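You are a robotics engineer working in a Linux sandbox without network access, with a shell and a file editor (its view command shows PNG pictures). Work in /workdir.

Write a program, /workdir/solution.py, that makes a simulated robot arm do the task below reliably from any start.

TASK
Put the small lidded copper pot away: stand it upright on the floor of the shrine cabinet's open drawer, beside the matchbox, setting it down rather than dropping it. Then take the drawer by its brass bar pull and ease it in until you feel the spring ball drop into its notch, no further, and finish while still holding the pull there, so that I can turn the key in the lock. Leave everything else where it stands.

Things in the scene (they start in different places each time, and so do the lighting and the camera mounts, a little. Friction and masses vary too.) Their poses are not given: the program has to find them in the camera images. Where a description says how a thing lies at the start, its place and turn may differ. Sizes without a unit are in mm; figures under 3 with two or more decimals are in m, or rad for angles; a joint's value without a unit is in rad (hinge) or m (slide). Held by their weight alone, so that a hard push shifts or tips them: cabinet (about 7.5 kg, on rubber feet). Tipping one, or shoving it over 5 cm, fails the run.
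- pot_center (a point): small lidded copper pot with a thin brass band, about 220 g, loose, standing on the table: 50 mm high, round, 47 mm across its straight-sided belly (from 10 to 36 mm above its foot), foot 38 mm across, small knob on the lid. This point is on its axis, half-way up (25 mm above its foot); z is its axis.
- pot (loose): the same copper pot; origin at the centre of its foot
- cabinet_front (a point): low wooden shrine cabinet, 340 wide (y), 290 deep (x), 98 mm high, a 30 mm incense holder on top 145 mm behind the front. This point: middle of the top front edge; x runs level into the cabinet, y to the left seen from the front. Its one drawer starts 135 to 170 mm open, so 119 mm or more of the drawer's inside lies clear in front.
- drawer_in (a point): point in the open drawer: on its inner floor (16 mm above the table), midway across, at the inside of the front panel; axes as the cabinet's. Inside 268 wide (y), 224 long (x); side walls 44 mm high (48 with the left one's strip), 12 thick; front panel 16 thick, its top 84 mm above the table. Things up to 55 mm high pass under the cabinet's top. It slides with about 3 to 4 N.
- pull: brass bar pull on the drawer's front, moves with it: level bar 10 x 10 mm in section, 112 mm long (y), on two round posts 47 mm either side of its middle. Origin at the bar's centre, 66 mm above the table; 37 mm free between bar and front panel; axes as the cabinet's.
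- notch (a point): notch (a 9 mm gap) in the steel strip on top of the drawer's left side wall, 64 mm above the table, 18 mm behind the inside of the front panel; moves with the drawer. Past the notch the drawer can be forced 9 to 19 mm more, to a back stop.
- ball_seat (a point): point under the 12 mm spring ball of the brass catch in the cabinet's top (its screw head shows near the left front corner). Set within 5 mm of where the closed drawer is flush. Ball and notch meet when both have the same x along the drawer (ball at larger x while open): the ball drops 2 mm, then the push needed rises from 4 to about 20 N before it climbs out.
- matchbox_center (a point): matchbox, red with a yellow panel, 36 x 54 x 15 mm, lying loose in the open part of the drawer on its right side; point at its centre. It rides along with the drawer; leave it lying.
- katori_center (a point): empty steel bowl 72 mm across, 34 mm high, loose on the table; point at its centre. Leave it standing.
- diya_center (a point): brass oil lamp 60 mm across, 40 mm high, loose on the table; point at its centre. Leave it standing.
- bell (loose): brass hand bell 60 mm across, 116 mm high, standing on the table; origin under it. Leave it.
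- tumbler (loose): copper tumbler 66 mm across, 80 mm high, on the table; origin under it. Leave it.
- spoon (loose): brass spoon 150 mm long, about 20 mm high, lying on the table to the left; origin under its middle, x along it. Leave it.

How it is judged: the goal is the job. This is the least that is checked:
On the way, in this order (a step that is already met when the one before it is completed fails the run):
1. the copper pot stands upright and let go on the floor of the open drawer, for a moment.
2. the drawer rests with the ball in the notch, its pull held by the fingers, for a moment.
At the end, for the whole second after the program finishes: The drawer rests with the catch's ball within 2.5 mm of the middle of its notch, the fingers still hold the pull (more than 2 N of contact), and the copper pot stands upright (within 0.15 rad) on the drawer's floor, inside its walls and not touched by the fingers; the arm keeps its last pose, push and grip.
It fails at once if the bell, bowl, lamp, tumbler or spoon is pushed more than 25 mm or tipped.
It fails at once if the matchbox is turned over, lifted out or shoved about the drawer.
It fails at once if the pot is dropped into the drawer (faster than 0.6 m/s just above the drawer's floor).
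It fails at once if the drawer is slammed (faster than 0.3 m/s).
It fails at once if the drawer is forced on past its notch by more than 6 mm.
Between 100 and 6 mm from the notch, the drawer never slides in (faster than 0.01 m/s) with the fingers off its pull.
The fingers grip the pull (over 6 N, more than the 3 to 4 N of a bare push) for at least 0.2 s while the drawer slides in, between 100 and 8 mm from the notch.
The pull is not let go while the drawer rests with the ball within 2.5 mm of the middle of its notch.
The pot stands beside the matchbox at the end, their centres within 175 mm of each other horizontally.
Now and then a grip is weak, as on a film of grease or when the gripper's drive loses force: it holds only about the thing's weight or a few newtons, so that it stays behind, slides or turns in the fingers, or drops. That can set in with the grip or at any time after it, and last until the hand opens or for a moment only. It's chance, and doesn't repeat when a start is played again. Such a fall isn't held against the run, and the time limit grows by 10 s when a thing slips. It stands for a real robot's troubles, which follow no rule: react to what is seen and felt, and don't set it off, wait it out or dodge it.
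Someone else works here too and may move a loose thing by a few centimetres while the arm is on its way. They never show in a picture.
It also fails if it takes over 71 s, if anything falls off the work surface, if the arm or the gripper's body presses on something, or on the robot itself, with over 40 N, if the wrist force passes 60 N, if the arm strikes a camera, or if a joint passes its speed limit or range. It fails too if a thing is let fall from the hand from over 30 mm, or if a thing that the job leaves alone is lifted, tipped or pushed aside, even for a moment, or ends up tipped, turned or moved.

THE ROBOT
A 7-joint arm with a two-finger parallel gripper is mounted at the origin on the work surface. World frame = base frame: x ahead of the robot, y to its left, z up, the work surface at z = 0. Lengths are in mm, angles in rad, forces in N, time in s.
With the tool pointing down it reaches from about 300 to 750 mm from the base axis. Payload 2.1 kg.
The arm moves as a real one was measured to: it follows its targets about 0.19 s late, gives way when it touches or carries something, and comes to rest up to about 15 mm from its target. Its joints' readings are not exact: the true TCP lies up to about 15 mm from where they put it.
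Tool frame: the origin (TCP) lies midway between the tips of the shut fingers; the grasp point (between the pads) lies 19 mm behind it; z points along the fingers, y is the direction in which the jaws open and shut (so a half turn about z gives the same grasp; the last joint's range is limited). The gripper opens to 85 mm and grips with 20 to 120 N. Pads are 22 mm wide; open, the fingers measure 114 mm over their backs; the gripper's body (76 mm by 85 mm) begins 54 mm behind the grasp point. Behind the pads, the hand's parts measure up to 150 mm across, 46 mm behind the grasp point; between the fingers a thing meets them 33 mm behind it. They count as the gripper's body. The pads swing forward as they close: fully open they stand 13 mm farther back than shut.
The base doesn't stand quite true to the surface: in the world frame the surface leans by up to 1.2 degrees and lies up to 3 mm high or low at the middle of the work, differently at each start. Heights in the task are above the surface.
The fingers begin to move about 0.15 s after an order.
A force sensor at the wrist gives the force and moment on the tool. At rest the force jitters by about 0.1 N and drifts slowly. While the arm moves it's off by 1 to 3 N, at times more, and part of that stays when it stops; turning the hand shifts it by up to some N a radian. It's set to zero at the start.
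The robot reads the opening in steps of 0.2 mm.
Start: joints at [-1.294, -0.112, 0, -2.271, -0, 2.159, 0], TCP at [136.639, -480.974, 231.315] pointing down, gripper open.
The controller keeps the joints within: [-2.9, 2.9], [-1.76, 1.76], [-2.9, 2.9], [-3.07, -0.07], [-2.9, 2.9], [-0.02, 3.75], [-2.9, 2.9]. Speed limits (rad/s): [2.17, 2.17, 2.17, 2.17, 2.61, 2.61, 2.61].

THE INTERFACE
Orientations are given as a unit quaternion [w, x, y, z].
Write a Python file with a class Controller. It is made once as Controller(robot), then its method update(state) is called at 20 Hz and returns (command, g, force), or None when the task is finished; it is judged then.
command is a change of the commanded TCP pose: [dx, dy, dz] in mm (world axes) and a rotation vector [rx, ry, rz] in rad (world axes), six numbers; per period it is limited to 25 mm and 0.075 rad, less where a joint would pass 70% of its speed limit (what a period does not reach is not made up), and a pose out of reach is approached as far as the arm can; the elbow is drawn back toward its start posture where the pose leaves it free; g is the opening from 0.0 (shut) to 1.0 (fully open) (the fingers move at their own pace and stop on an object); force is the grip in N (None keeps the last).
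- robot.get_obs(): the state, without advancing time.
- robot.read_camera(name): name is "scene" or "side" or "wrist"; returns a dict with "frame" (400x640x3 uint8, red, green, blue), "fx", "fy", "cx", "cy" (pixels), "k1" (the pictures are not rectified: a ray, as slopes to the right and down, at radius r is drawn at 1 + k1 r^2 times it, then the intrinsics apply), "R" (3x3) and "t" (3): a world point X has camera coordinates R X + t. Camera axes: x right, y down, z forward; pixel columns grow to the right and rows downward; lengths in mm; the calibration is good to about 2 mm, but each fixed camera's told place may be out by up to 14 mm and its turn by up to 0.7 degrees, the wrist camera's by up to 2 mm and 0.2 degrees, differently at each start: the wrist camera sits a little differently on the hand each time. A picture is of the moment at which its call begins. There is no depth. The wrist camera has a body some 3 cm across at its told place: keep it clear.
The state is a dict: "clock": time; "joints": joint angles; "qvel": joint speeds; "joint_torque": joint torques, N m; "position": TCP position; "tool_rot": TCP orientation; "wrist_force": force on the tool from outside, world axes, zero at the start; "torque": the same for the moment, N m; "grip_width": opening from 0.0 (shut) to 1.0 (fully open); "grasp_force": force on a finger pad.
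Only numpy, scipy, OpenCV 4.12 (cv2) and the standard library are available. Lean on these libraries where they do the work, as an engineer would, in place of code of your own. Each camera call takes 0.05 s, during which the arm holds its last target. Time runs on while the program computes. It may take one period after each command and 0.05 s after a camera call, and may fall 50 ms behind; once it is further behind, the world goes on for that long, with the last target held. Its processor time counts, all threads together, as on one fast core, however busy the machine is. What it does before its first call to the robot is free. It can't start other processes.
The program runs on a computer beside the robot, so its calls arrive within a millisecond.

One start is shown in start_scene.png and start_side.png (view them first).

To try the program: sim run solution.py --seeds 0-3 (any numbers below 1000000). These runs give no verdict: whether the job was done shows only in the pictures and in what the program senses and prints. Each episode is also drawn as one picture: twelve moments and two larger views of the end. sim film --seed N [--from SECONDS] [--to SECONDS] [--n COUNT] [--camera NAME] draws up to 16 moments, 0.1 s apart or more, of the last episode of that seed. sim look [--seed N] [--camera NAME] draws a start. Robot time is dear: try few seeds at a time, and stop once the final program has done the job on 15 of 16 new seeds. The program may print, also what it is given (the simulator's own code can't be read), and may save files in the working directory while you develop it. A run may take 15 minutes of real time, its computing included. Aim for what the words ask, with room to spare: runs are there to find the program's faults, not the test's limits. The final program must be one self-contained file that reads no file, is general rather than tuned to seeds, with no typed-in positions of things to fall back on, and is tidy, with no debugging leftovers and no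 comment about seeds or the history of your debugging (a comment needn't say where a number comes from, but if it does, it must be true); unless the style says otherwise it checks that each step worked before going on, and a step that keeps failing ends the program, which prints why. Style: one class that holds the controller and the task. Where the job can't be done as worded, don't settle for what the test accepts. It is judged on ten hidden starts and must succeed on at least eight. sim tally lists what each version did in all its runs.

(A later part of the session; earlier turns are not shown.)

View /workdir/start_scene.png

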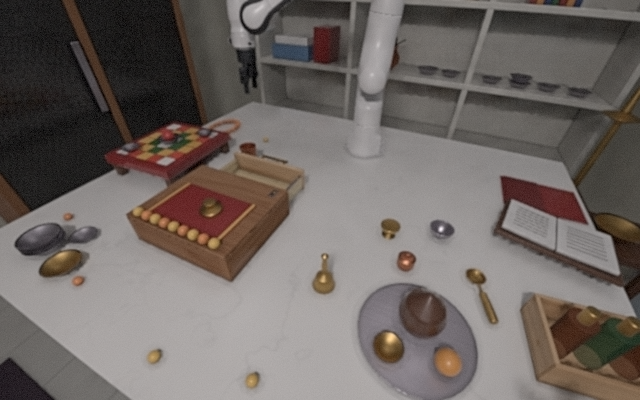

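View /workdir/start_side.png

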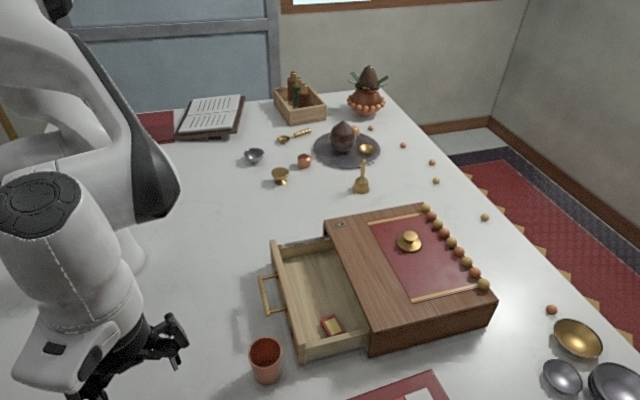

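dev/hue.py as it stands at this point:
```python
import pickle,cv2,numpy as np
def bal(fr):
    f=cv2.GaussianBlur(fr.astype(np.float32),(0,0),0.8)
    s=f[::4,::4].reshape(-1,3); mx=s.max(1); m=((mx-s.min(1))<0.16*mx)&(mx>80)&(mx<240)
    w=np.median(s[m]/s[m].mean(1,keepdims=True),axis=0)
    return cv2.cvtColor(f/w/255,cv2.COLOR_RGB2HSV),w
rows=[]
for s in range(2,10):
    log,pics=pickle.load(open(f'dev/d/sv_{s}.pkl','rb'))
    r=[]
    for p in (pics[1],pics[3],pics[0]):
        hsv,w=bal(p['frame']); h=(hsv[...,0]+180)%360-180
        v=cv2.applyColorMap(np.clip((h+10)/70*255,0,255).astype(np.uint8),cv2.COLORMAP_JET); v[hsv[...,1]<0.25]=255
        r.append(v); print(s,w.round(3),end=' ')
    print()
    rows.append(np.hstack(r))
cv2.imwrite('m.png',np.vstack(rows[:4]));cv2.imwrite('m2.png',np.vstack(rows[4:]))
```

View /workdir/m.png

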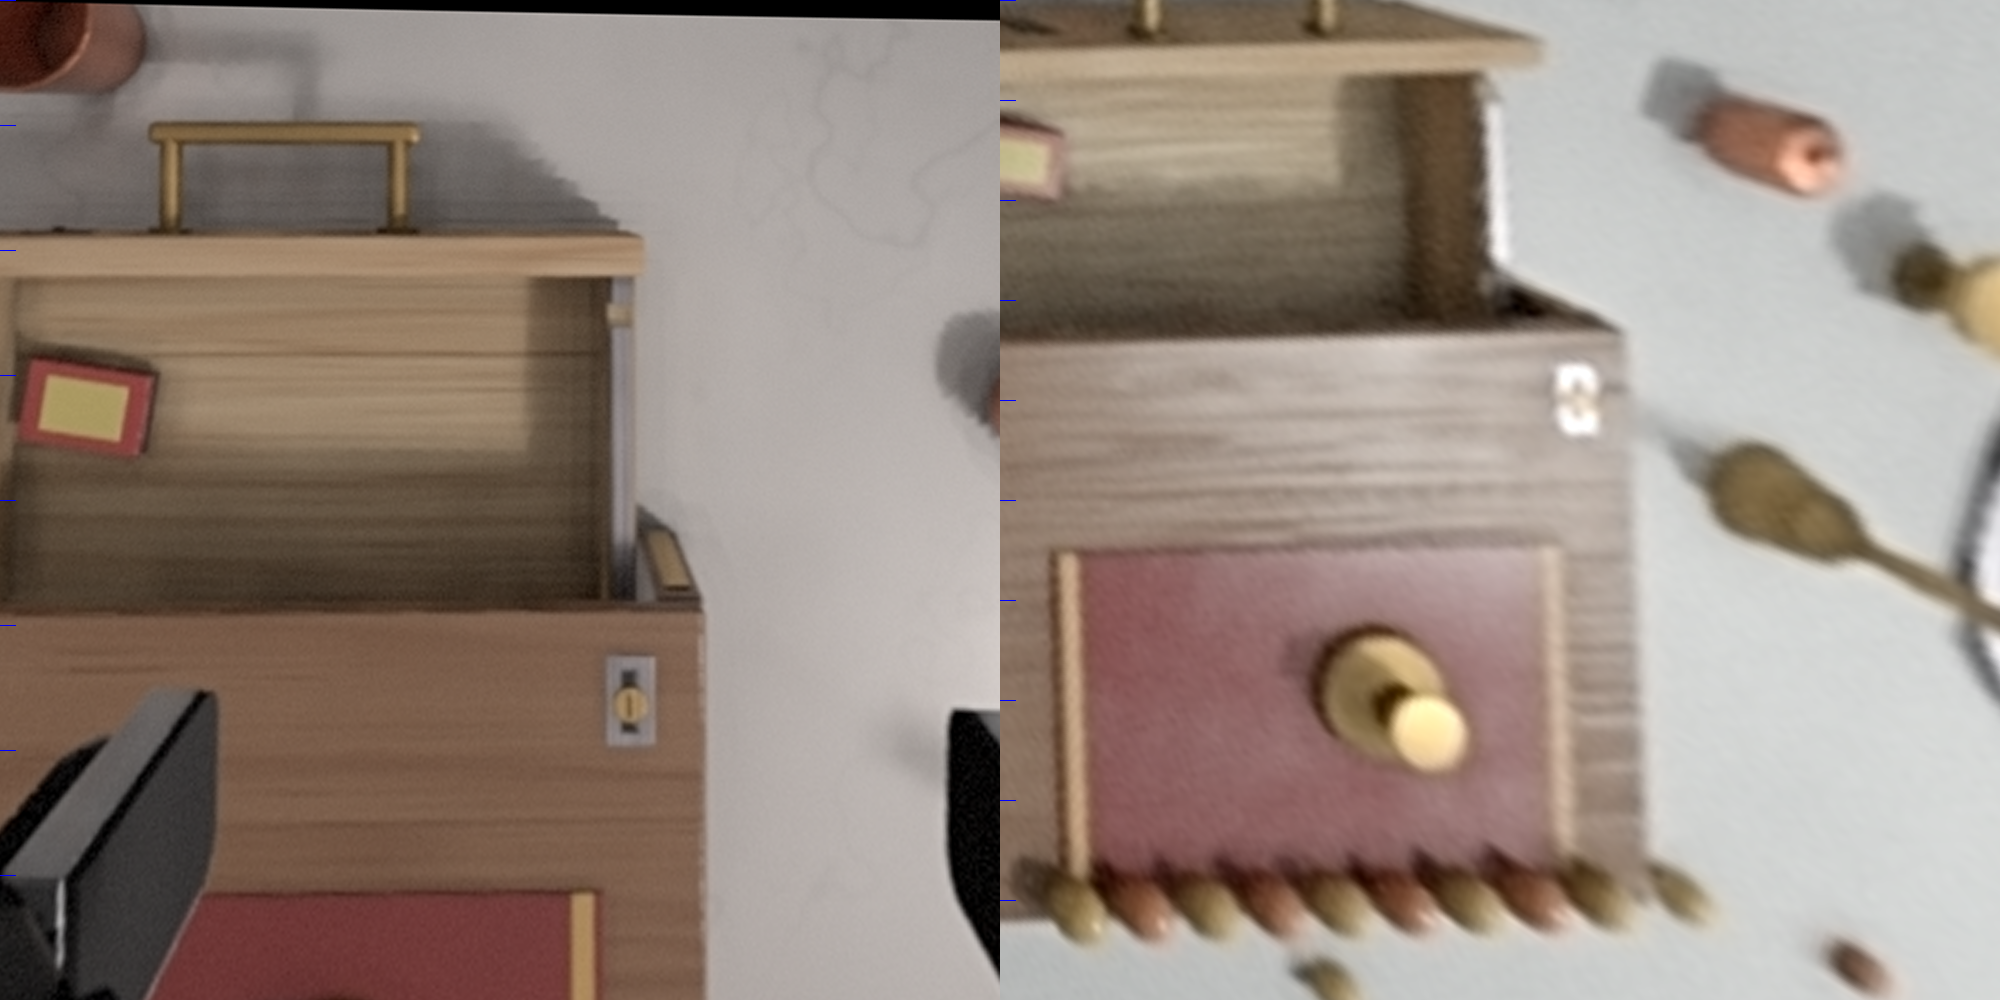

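```bash
cd /workdir; cat > solution.py <<'E'
"""Put the copper pot into the shrine cabinet's drawer, then ease the drawer in to its notch.

Lengths are in mm, angles in rad, forces in N, times in s, hues in degrees. The fixed cameras
say roughly where things are, the wrist camera measures them from close by, and the wrist
force tells when the pot is down and when the ball is in its notch. The task is a generator
that yields one command per control period.
"""
from collections import deque

import cv2
import numpy as np
from scipy.optimize import least_squares
from scipy.spatial.transform import Rotation

PERIOD = 0.05
LAG_PERIODS = 4
UP = np.array([0.0, 0.0, 1.0])
JAW_SPAN = 85.0
ATTEMPTS = 4

# Cabinet frame: origin on the table under the middle of the front edge, x inward, y left.
CABINET_HALF_WIDTH, CABINET_DEPTH, CABINET_TOP = 170.0, 290.0, 98.0
CLOTH_SIZE, CLOTH_X = (160.0, 232.0), 190.0
# Drawer frame: the same axes, origin on the table under the front panel's outer face.
PANEL_THICKNESS, PANEL_HALF_WIDTH, PANEL_TOP = 16.0, 149.0, 84.0
INNER_HALF_WIDTH, WALL_THICKNESS, WALL_TOP, FLOOR = 134.0, 12.0, 60.0, 16.0
BAR_X, BAR_Z, BAR_HALF_LENGTH, BAR_SIZE, POST_Y = -42.0, 66.0, 56.0, 10.0, 47.0
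MATCHBOX_HEIGHT, MATCHBOX_AREA = 15.0, 36.0 * 54.0

POT_WIDTH = 47.0
POT_PROFILE = ((19.0, 0.0), (23.5, 10.0), (23.5, 36.0), (17.0, 43.0), (4.0, 50.0))  # radius, z
POT_MIDDLE = 25.0
BOWL_RADIUS, BOWL_HEIGHT = 36.0, 34.0


class Controller:
    def __init__(self, robot):
        self.robot = robot
        self.task = self.run()
        self.white = {}
        self.opening, self.grip = 1.0, 40.0
        self.goal_p = None

    # ------------------------------------------------------------------ cameras

    def look(self, name):
        """A picture with its calibration, white-balanced on the grey surfaces in view."""
        view = dict(self.robot.read_camera(name))
        view["R"], view["t"] = np.asarray(view["R"]), np.asarray(view["t"])
        view["eye"] = -view["R"].T @ view["t"]
        rgb = cv2.GaussianBlur(view["frame"].astype(np.float32), (0, 0), 0.8)
        if name not in self.white:
            pixels = rgb[::4, ::4].reshape(-1, 3)
            top = pixels.max(1)
            grey = pixels[(np.ptp(pixels, axis=1) < 0.2 * top) & (top > 70) & (top < 240)]
            self.white[name] = np.median(grey / grey.mean(1, keepdims=True), axis=0)
        view["rgb"] = rgb / (255 * self.white[name])
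        hue, view["sat"], view["val"] = cv2.split(cv2.cvtColor(view["rgb"], cv2.COLOR_RGB2HSV))
        view["hue"] = np.where(hue > 180, hue - 360, hue)
        view["clear"] = np.ones(hue.shape, np.uint8)
        if name == "wrist":
            self.mask_fingers(view)
        return view

    def mask_fingers(self, view):
        """Mark the part of a wrist picture that the fingers hide."""
        gap = self.width / 2
        back = 13 * (self.width / JAW_SPAN) ** 2
        sections = ((13, gap - 2, gap + 11, 2 - back), (21, gap - 6, gap + 22, -34 - back),
                    (21, gap - 6, 80, -50 - back))
        for side in (-1, 1):
            corners = [(x, side * y, z) for half, inner, outer, z in sections
                       for x in (-half, half) for y in (inner, outer)]
            pixels = self.project(view, self.p + self.R.apply(corners))
            cv2.fillConvexPoly(view["clear"], cv2.convexHull(pixels.astype(np.int32)), 0)

    @staticmethod
    def project(view, points):
        q = np.asarray(points) @ view["R"].T + view["t"]
        slope = q[..., :2] / q[..., 2:]
        slope = slope * (1 + view["k1"] * np.minimum((slope ** 2).sum(-1, keepdims=True), 4))
        return slope * (view["fx"], view["fy"]) + (view["cx"], view["cy"])

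    @staticmethod
    def unproject(view, pixels, z):
        """The points at height z that are seen at the given pixels."""
        K = np.array([[view["fx"], 0, view["cx"]], [0, view["fy"], view["cy"]], [0, 0, 1]])
        slope = cv2.undistortPoints(np.reshape(pixels, (-1, 1, 2)).astype(float), K,
                                    np.array([view["k1"], 0, 0, 0]))[:, 0]
        rays = np.c_[slope, np.ones(len(slope))] @ view["R"]
        return view["eye"] + rays * ((z - view["eye"][2]) / rays[:, 2:])

    @staticmethod
    def sample(image, pixels):
        """The image's values at a two-dimensional array of pixels; zero outside the image."""
        return cv2.remap(image, pixels.astype(np.float32), None, cv2.INTER_LINEAR)

    @staticmethod
    def grid(xs, ys, z):
        x, y = np.meshgrid(xs, ys, indexing="ij")
        return np.dstack([x, y, np.full(x.shape, z)])

    @staticmethod
    def colour(view, hue_min, hue_max, sat_min):
        return ((view["hue"] > hue_min) & (view["hue"] < hue_max) & (view["sat"] > sat_min)
                & (view["val"] > 0.12)).astype(np.uint8) & view["clear"]

    @staticmethod
    def edge_image(view):
        """Lightness and colour, weighted so that shadows make weak edges."""
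        r, g, b = cv2.split(cv2.log(view["rgb"] + 0.04))
        return cv2.merge([0.2 * (r + g + b), 1.5 * (r - g), 1.5 * (g - b)])

    def nearest_edges(self, image, pixels, normals, reach):
        """Offset along each normal, in pixels, of the best edge within reach, and its strength."""
        steps = np.arange(-reach - 1, reach + 1.01, 0.25)
        profile = self.sample(image, pixels[:, None] + steps[:, None] * normals[:, None])
        slope = np.linalg.norm(profile[:, 8:] - profile[:, :-8], axis=2)
        steps = steps[4:-4]
        best = np.argmax(slope * np.exp(-0.5 * (steps / reach) ** 2), axis=1)
        return steps[best], slope[np.arange(len(best)), best]

    # ------------------------------------------------------------------ seeing the cabinet

    @staticmethod
    def to_world(drawer, points):
        """World points from drawer-frame points. A drawer is (x, y, z, yaw, distance open)."""
        c, s = np.cos(drawer[3]), np.sin(drawer[3])
        return np.asarray(points, float) @ [[c, s, 0], [-s, c, 0], [0, 0, 1]] + drawer[:3]

    @staticmethod
    def to_drawer(drawer, points):
        c, s = np.cos(drawer[3]), np.sin(drawer[3])
        return (np.asarray(points) - drawer[:3]) @ [[c, -s, 0], [s, c, 0], [0, 0, 1]]

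    def spot_drawer(self, views):
        """Rough pose of the drawer from the red cloth on the cabinet, or None."""
        cell, half = 5.0, 38
        xs, ys = np.arange(150, 1150, cell), np.arange(-750, 750, cell)
        plane = self.grid(xs, ys, CABINET_TOP)
        red, wood = np.zeros((2, len(xs), len(ys)), np.float32)
        for view in views:
            pixels = self.project(view, plane)
            red += self.sample(self.colour(view, -25, 9, 0.15).astype(np.float32), pixels)
            wood += self.sample(self.colour(view, 12, 45, 0.12).astype(np.float32), pixels)
        offsets = np.arange(-half, half + 1) * cell
        best = (0.8, None)
        for yaw in np.arange(-1.0, 1.0, 0.04):
            local = self.to_drawer((0, 0, 0, yaw), self.grid(offsets, offsets, 0))
            x, y = local[..., 0], np.abs(local[..., 1])
            cloth = (np.abs(x) < CLOTH_SIZE[0] / 2) & (y < CLOTH_SIZE[1] / 2)
            rim = (np.abs(x) < CLOTH_SIZE[0] / 2 + 40) & (y < CLOTH_SIZE[1] / 2 + 40) & ~cloth
            cloth, rim = (np.float32(m / m.sum()) for m in (cloth, rim))
            score = (cv2.matchTemplate(red, cloth - rim, cv2.TM_CCORR)
                     + 0.3 * cv2.matchTemplate(wood, rim, cv2.TM_CCORR))
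            _, peak, _, (j, i) = cv2.minMaxLoc(score)
            if peak > best[0]:
                best = (peak, (xs[i + half], ys[j + half], 0.0, yaw))
        if best[1] is None:
            return None
        usual_opening = 152.0
        return np.r_[self.to_world(best[1], (-CLOTH_X - usual_opening, 0, 0)), best[1][3],
                     usual_opening]

    @staticmethod
    def drawer_edges():
        """Points on the edges seen from above, their normals, and which are the cabinet's."""
        across = [(BAR_X + s * BAR_SIZE / 2, BAR_Z, half, False)
                  for s, half in ((-1, 52), (1, 38))]
        across += [(PANEL_THICKNESS, PANEL_TOP, 130, False), (0, CABINET_TOP, 140, True)]
        along = [(POST_Y - 4.3, BAR_Z, -32, -8, False), (POST_Y + 4.3, BAR_Z, -32, -8, False),
                 (PANEL_HALF_WIDTH, PANEL_TOP, 3, 13, False),
                 (INNER_HALF_WIDTH + WALL_THICKNESS, WALL_TOP, 45, 110, False),
                 (CABINET_HALF_WIDTH, CABINET_TOP, 5, 80, True)]
        rows = [(x, y, z, 1, 0, 0, fixed) for x, z, half, fixed in across
                for y in np.linspace(-half, half, 20)]
        rows += [(x, side * y, z, 0, 1, 0, fixed) for y, z, x0, x1, fixed in along
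                 for side in (-1, 1) for x in np.linspace(x0, x1, 7)]
        rows = np.array(rows, float)
        return rows[:, :3], rows[:, 3:6], rows[:, 6] > 0

    def search_drawer(self, view, guess):
        """Grid search around a rough pose for the one whose edges match a wrist picture best."""
        points, normals, fixed = self.drawer_edges()
        image = cv2.GaussianBlur(self.edge_image(view), (0, 0), 1.0)
        cell, reach = 2.0, 20
        shifts = np.arange(-reach, reach + 1) * cell
        xs, ys = np.arange(-100, 320, cell), np.arange(-220, 220, cell)
        best = (-1, None)
        for yaw in guess[3] + np.arange(-0.12, 0.121, 0.02):
            frame = np.r_[guess[:3], yaw]
            own, cabinet = np.zeros((len(shifts),) * 2), np.zeros((len(shifts) + 20, len(shifts)))
            for z in np.unique(points[:, 2]):
                pixels = self.project(view, self.to_world(frame, self.grid(xs, ys, z)))
                flat, clear = self.sample(image, pixels), self.sample(view["clear"], pixels)
                clear = cv2.erode(clear, np.ones((5, 5), np.uint8))
                for axis in (0, 1):
                    slope = cv2.Sobel(flat, -1, axis, 1 - axis, scale=0.25)
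                    slope = cv2.sqrt(cv2.transform(slope * slope, np.ones((1, 3))))
                    slope = slope / (slope + 0.15) * clear
                    chosen = (points[:, 2] == z) & (normals[:, axis] > 0)
                    for (x, y, _), on_cabinet in zip(points[chosen], fixed[chosen]):
                        total = cabinet if on_cabinet else own
                        i = round((x + on_cabinet * guess[4] - xs[0]) / cell) - len(total) // 2
                        j = round((y - ys[0]) / cell) - reach
                        total += slope[i:i + len(total), j:j + len(shifts)]
            score = np.stack([own + cabinet[k:k + len(shifts)] for k in range(21)])
            k, i, j = np.unravel_index(score.argmax(), score.shape)
            if score[k, i, j] > best[0]:
                origin = self.to_world(frame, (shifts[i], shifts[j], 0))
                best = (score[k, i, j], np.r_[origin, yaw, guess[4] + (k - 10) * cell])
        return best[1]

    def fit_drawer(self, view, guess, spread, reaches):
        """Fit the drawer's edges to a wrist picture. None if too few of them are found."""
        points, normals, fixed = self.drawer_edges()
        image = self.edge_image(view)
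        clear = cv2.erode(view["clear"], np.ones((15, 15), np.uint8), borderValue=0)

        def pixels_of(drawer, shift=0.0):
            local = points + shift * normals + np.outer(fixed, (drawer[4], 0, 0))
            return self.project(view, self.to_world(drawer, local))

        drawer = guess
        for reach in reaches:
            pixels = pixels_of(drawer)
            across = pixels_of(drawer, 1.0) - pixels
            across /= np.linalg.norm(across, axis=1, keepdims=True)
            visible = self.sample(clear, pixels[None])[0] > 0
            offset, strength = self.nearest_edges(image, pixels, across, reach)
            found = visible & (strength > 0.04)
            if found.sum() < 30:
                return None
            seen = pixels + offset[:, None] * across

            def misfit(d):
                return np.r_[((pixels_of(d) - seen) * across).sum(1)[found], (d - guess) / spread]

            drawer = least_squares(misfit, drawer, loss="soft_l1", f_scale=0.7, x_scale=spread,
                                   max_nfev=12, ftol=1e-4).x
        matched = (np.abs(misfit(drawer)[:-5]) < 1.5).sum() / visible.sum()
        self.dbg = (pixels_of(drawer), seen, found, matched)
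        return drawer if matched > 0.55 else None

    def find_matchbox(self, view):
        """The matchbox's centre in the drawer frame, or None."""
        red = cv2.morphologyEx(self.colour(view, -25, 11, 0.3), cv2.MORPH_CLOSE, np.ones((5, 5)))
        for outline in cv2.findContours(red, cv2.RETR_EXTERNAL, cv2.CHAIN_APPROX_SIMPLE)[0]:
            top = self.unproject(view, outline, self.drawer[2] + FLOOR + MATCHBOX_HEIGHT)
            (x, y), size, _ = cv2.minAreaRect(np.float32(self.to_drawer(self.drawer, top)[:, :2]))
            if (0.6 < np.prod(size) / MATCHBOX_AREA < 1.6 and abs(y) < INNER_HALF_WIDTH
                    and PANEL_THICKNESS < x < self.drawer[4]):
                return np.array([x, y])
        return None

    # ------------------------------------------------------------------ seeing the pot

    def pot_outline(self, view, centre, axis=UP):
        """Pixels whose convex hull is the silhouette of a pot with the given centre and axis."""
        u = np.cross(axis, np.eye(3)[np.argmin(np.abs(axis))])
        u /= np.linalg.norm(u)
        angles = np.linspace(0, 2 * np.pi, 40, endpoint=False)[:, None]
        ring = np.cos(angles) * u + np.sin(angles) * np.cross(axis, u)
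        return self.project(view, np.vstack([centre + r * ring + (z - POT_MIDDLE) * axis
                                             for r, z in POT_PROFILE]))

    def spot_pots(self, view, ground):
        """Copper blobs of the pot's size on a level at height ground: (likeness, centre) pairs."""
        copper = cv2.morphologyEx(self.colour(view, 7, 22, 0.27), cv2.MORPH_OPEN, np.ones((3, 3)))
        spots = []
        for outline in cv2.findContours(copper, cv2.RETR_EXTERNAL, cv2.CHAIN_APPROX_SIMPLE)[0]:
            hull = cv2.convexHull(outline)
            moments = cv2.moments(hull)
            if moments["m00"] < 40:
                continue
            middle = np.array([moments["m10"], moments["m01"]]) / moments["m00"]
            centre = self.unproject(view, middle, ground + POT_MIDDLE - 2)[0] + 2 * UP
            if not 220 < np.hypot(*centre[:2]) < 830:
                continue
            model = cv2.convexHull(np.float32(self.pot_outline(view, centre)))
            common, _ = cv2.intersectConvexConvex(model, np.float32(hull))
            likeness = common / (cv2.contourArea(model) + moments["m00"] - common)
            likeness *= np.sqrt(cv2.contourArea(outline) / moments["m00"])
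            if likeness > 0.4:
                spots.append((likeness, centre))
        return sorted(spots, key=lambda spot: -spot[0])
E
cat > dev/t1.py <<'E'
import sys,pickle,cv2,numpy as np,time
sys.path.insert(0,'/workdir')
from solution import *
np.set_printoptions(precision=2,suppress=True)
class Rb:
    def read_camera(s,n): return s.c
def look(C,c):
    C.robot.c=c; st=c['st']; C.p=st['position']; C.R=Rotation.from_quat(np.roll(st['tool_rot'],-1)); C.width=st['grip_width']*85
    return C.look(c['name'])
ims=[]
for s in range(2,10):
    log,pics=pickle.load(open(f'dev/d/sv_{s}.pkl','rb'))
    C=Controller(Rb()); V=[look(C,c) for c in pics]
    t=time.process_time(); g=C.spot_drawer(V[:2]); t1=time.process_time()
    d0=C.search_drawer(V[2],g); t2=time.process_time()
    d=C.fit_drawer(V[2],d0,np.array([10,10,10,.05,10]),(5,3,2)); t3=time.process_time()
    C.drawer=d0 if d is None else d
    print(s,g,d0,d,round(C.dbg[3],2),np.array([t1-t,t2-t1,t3-t2]),C.find_matchbox(V[2]))
    for v in V[:4]: print('   ',v['name'],[(round(a,2),b.round()) for a,b in C.spot_pots(v,0)])
    im=V[2]['frame'][...,::-1].copy(); im[V[2]['clear']==0,0]=150; im=cv2.resize(im,None,fx=1.5,fy=1.5,interpolation=cv2.INTER_CUBIC)
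    for p,q,f in zip(*C.dbg[:3]):
        cv2.circle(im,tuple(((p+.5)*1.5).astype(int)),1,(0,255,0) if np.linalg.norm(p-q)<1.5 and f else (0,0,255),-1)
    ims.append(im)
cv2.imwrite('m.png',np.vstack([np.hstack(ims[i:i+2]) for i in range(0,8,2)]))
E
python3 dev/t1.py
```

View /workdir/m.png

```text
Traceback (most recent call last):
  File "/workdir/dev/t1.py", line 13, in <module>
    C=Controller(Rb()); V=[look(C,c) for c in pics]
  File "/workdir/solution.py", line 39, in __init__
    self.task = self.run()
                ^^^^^^^^
AttributeError: 'Controller' object has no attribute 'run'
```

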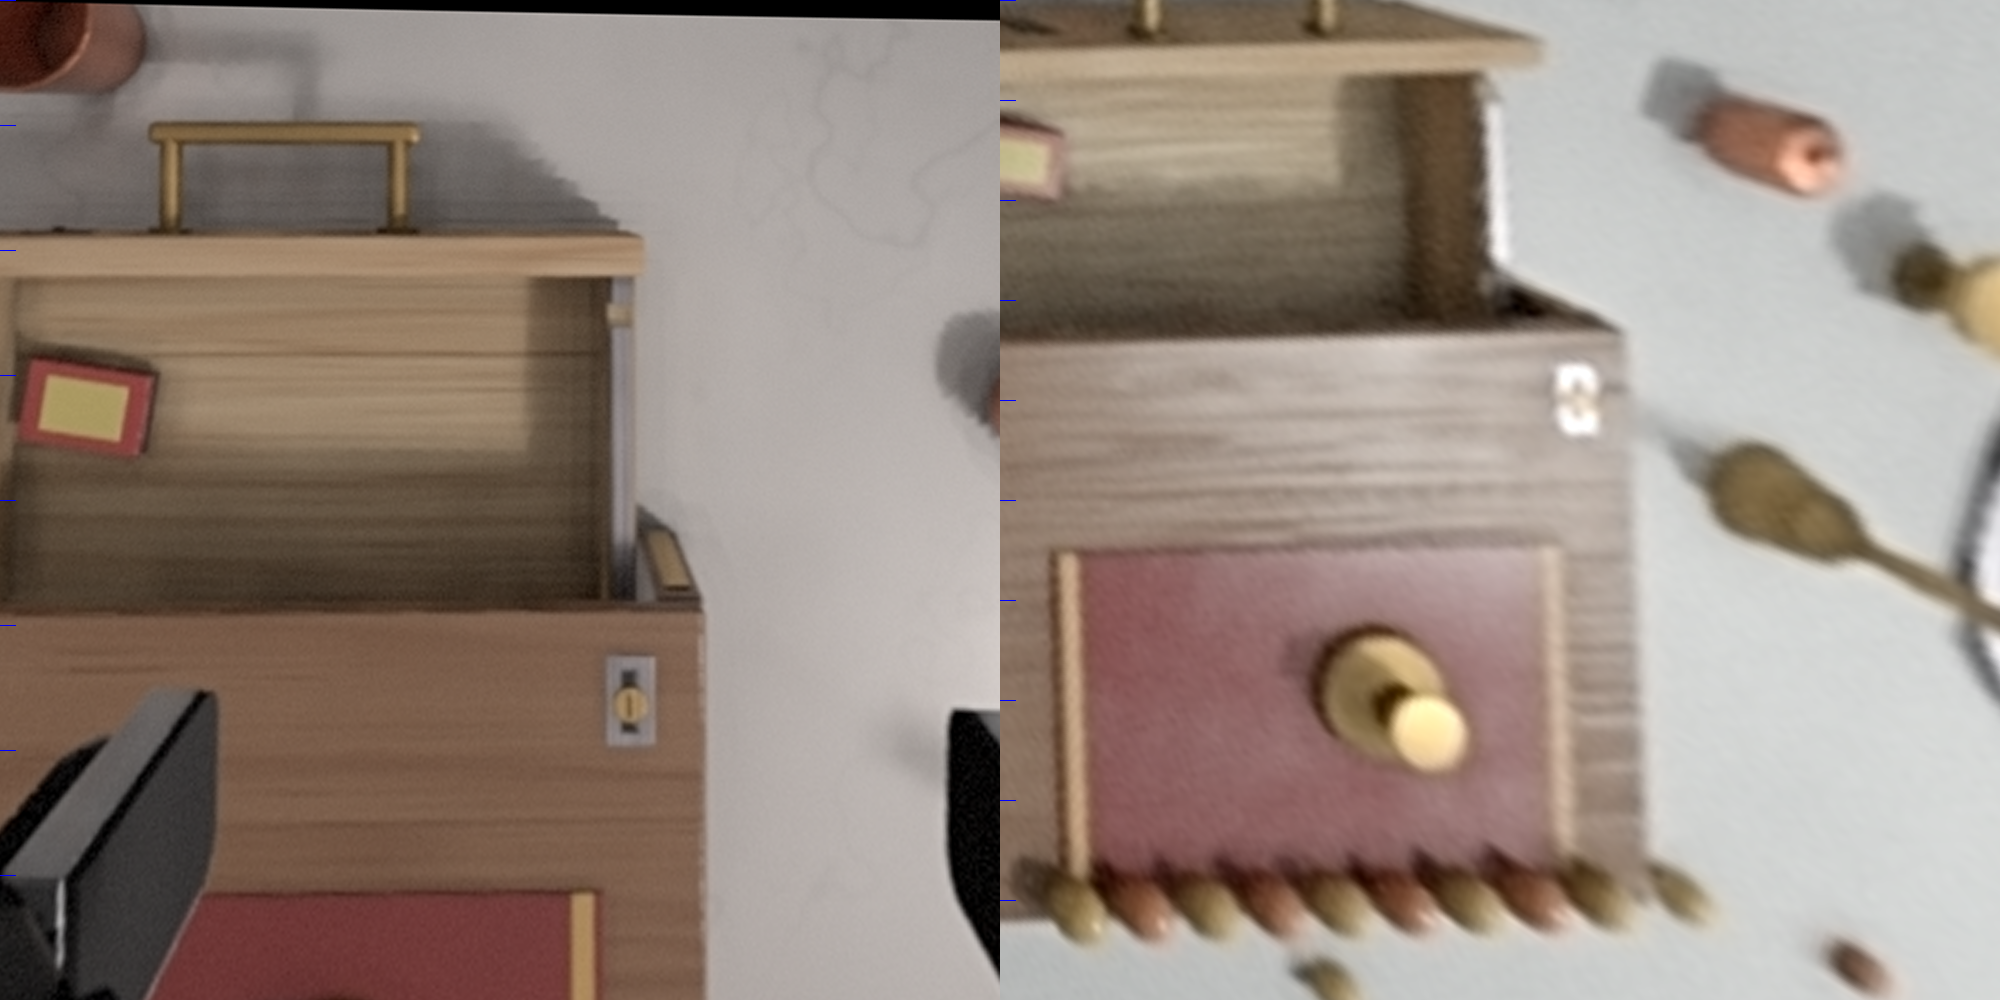

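```bash
cd /workdir; sed -i 's/^class Rb:/Controller.run=getattr(Controller,"run",lambda s:None)\nclass Rb:/' dev/t1.py; python3 dev/t1.py
```

View /workdir/m.png

```text
2 [ 410.46 -239.06    0.     -0.12  152.  ] [ 446.58 -273.63    0.     -0.12  164.  ] [ 448.97 -274.39   15.7    -0.12  155.46] 0.63 [0.07 0.25 0.02] [ 33.38 -85.52]
    scene [(np.float64(0.75), array([ 282., -394.,   25.])), (np.float64(0.73), array([596., 325.,  25.])), (np.float64(0.41), array([ 141., -606.,   25.]))]
    side [(np.float64(0.53), array([613., 331.,  25.])), (np.float64(0.5), array([ 337., -356.,   25.]))]
    wrist []
    wrist [(np.float64(0.8), array([617., 309.,  25.]))]
3 [ 463.27 -203.68    0.      0.04  152.  ] [ 475.27 -211.68    0.      0.    144.  ] [ 474.53 -210.51    2.01   -0.    143.86] 0.98 [0.07 0.25 0.01] [ 79.41 -96.64]
    scene [(np.float64(0.72), array([ 357., -336.,   25.])), (np.float64(0.65), array([560., 147.,  25.])), (np.float64(0.54), array([ 128., -641.,   25.]))]
    side [(np.float64(0.6), array([551., 124.,  25.])), (np.float64(0.48), array([ 396., -298.,   25.]))]
    wrist [(np.float64(0.86), array([559., 130.,  25.])), (np.float64(0.57), array([ 390., -334.,   25.]))]
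    wrist [(np.float64(0.87), array([560., 130.,  25.]))]
4 [ 480.46 -159.06    0.     -0.12  152.  ] [ 496.02 -163.27    0.     -0.14  154.  ] [ 496.32 -161.96    5.74   -0.14  152.59] 1.0 [0.07 0.27 0.01] [ 97.59 -97.19]
    scene [(np.float64(0.64), array([669., 172.,  25.])), (np.float64(0.52), array([ 288., -380.,   25.]))]
    side [(np.float64(0.59), array([674., 165.,  25.])), (np.float64(0.53), array([ 341., -317.,   25.]))]
    wrist [(np.float64(0.42), array([ 677., -374.,   25.]))]
    wrist [(np.float64(0.82), array([699., 161.,  25.])), (np.float64(0.44), array([ 734., -112.,   25.]))]
5 [449.09 -22.67   0.    -0.08 152.  ] [471.58 -42.53   0.    -0.08 138.  ] [471.48 -42.65  -1.1   -0.09 139.6 ] 0.99 [0.07 0.28 0.01] [ 76.14 -98.44]
    scene [(np.float64(0.68), array([466., 227.,  25.])), (np.float64(0.49), array([ 330., -448.,   25.])), (np.float64(0.48), array([ 104., -679.,   25.])), (np.float64(0.45), array([ 602., -537.,   25.])), (np.float64(0.41), array([334., 558.,  25.]))]
    side [(np.float64(0.66), array([463., 249.,  25.])), (np.float64(0.51), array([ 349., -397.,   25.]))]
    wrist [(np.float64(0.48), array([479., 234.,  25.]))]
    wrist [(np.float64(0.85), array([477., 227.,  25.]))]
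6 [ 433.27 -211.32    0.     -0.04  152.  ] [ 413.87 -234.2     0.     -0.06  166.  ] [ 413.43 -230.77   10.12   -0.06  162.92] 0.98 [0.07 0.28 0.01] [104.15 -94.58]
    scene [(np.float64(0.73), array([ 280., -457.,   25.])), (np.float64(0.55), array([559., 282.,  25.]))]
    side [(np.float64(0.57), array([570., 297.,  25.])), (np.float64(0.49), array([ 335., -373.,   25.]))]
    wrist []
    wrist [(np.float64(0.88), array([576., 274.,  25.]))]
7 [ 484.09 -122.67    0.     -0.08  152.  ] [ 505.58 -148.95    0.     -0.1   152.  ] [ 506.02 -148.07    1.76   -0.1   150.2 ] 0.91 [0.08 0.28 0.01] [ 75.78 -89.31]
    scene [(np.float64(0.6), array([  80., -640.,   25.])), (np.float64(0.57), array([338., 242.,  25.])), (np.float64(0.41), array([ 584., -511.,   25.]))]
    side [(np.float64(0.6), array([344., 241.,  25.])), (np.float64(0.52), array([ 368., -416.,   25.])), (np.float64(0.4), array([ 732., -123.,   25.]))]
    wrist []
    wrist []
8 [ 499.09 -102.33    0.      0.08  152.  ] [ 499.09 -102.33    0.      0.06  160.  ] [ 498.32 -102.91    2.36    0.05  159.51] 1.0 [0.09 0.3  0.01] [ 97.51 -95.25]
    scene [(np.float64(0.55), array([ 371., -433.,   25.])), (np.float64(0.51), array([472., 162.,  25.]))]
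    side [(np.float64(0.55), array([ 392., -396.,   25.])), (np.float64(0.52), array([448., 141.,  25.]))]
    wrist [(np.float64(0.86), array([461., 154.,  25.])), (np.float64(0.77), array([ 391., -406.,   25.]))]
    wrist [(np.float64(0.86), array([460., 154.,  25.]))]
9 [ 523.27 -148.68    0.      0.04  152.  ] [ 541.4  -183.65    0.      0.06  156.  ] [ 541.26 -182.78    5.19    0.05  152.32] 0.99 [0.07 0.28 0.01] [ 99.42 -89.47]
    scene [(np.float64(0.64), array([528., 260.,  25.])), (np.float64(0.54), array([667., 221.,  25.])), (np.float64(0.5), array([  90., -653.,   25.])), (np.float64(0.48), array([ 350., -378.,   25.])), (np.float64(0.43), array([ 592., -514.,   25.]))]
    side [(np.float64(0.58), array([ 379., -331.,   25.])), (np.float64(0.5), array([520., 254.,  25.]))]
    wrist [(np.float64(0.82), array([543., 241.,  25.])), (np.float64(0.54), array([ 386., -387.,   25.])), (np.float64(0.41), array([701., 240.,  25.]))]
    wrist [(np.float64(0.81), array([546., 247.,  25.])), (np.float64(0.52), array([738., 188.,  25.]))]
```

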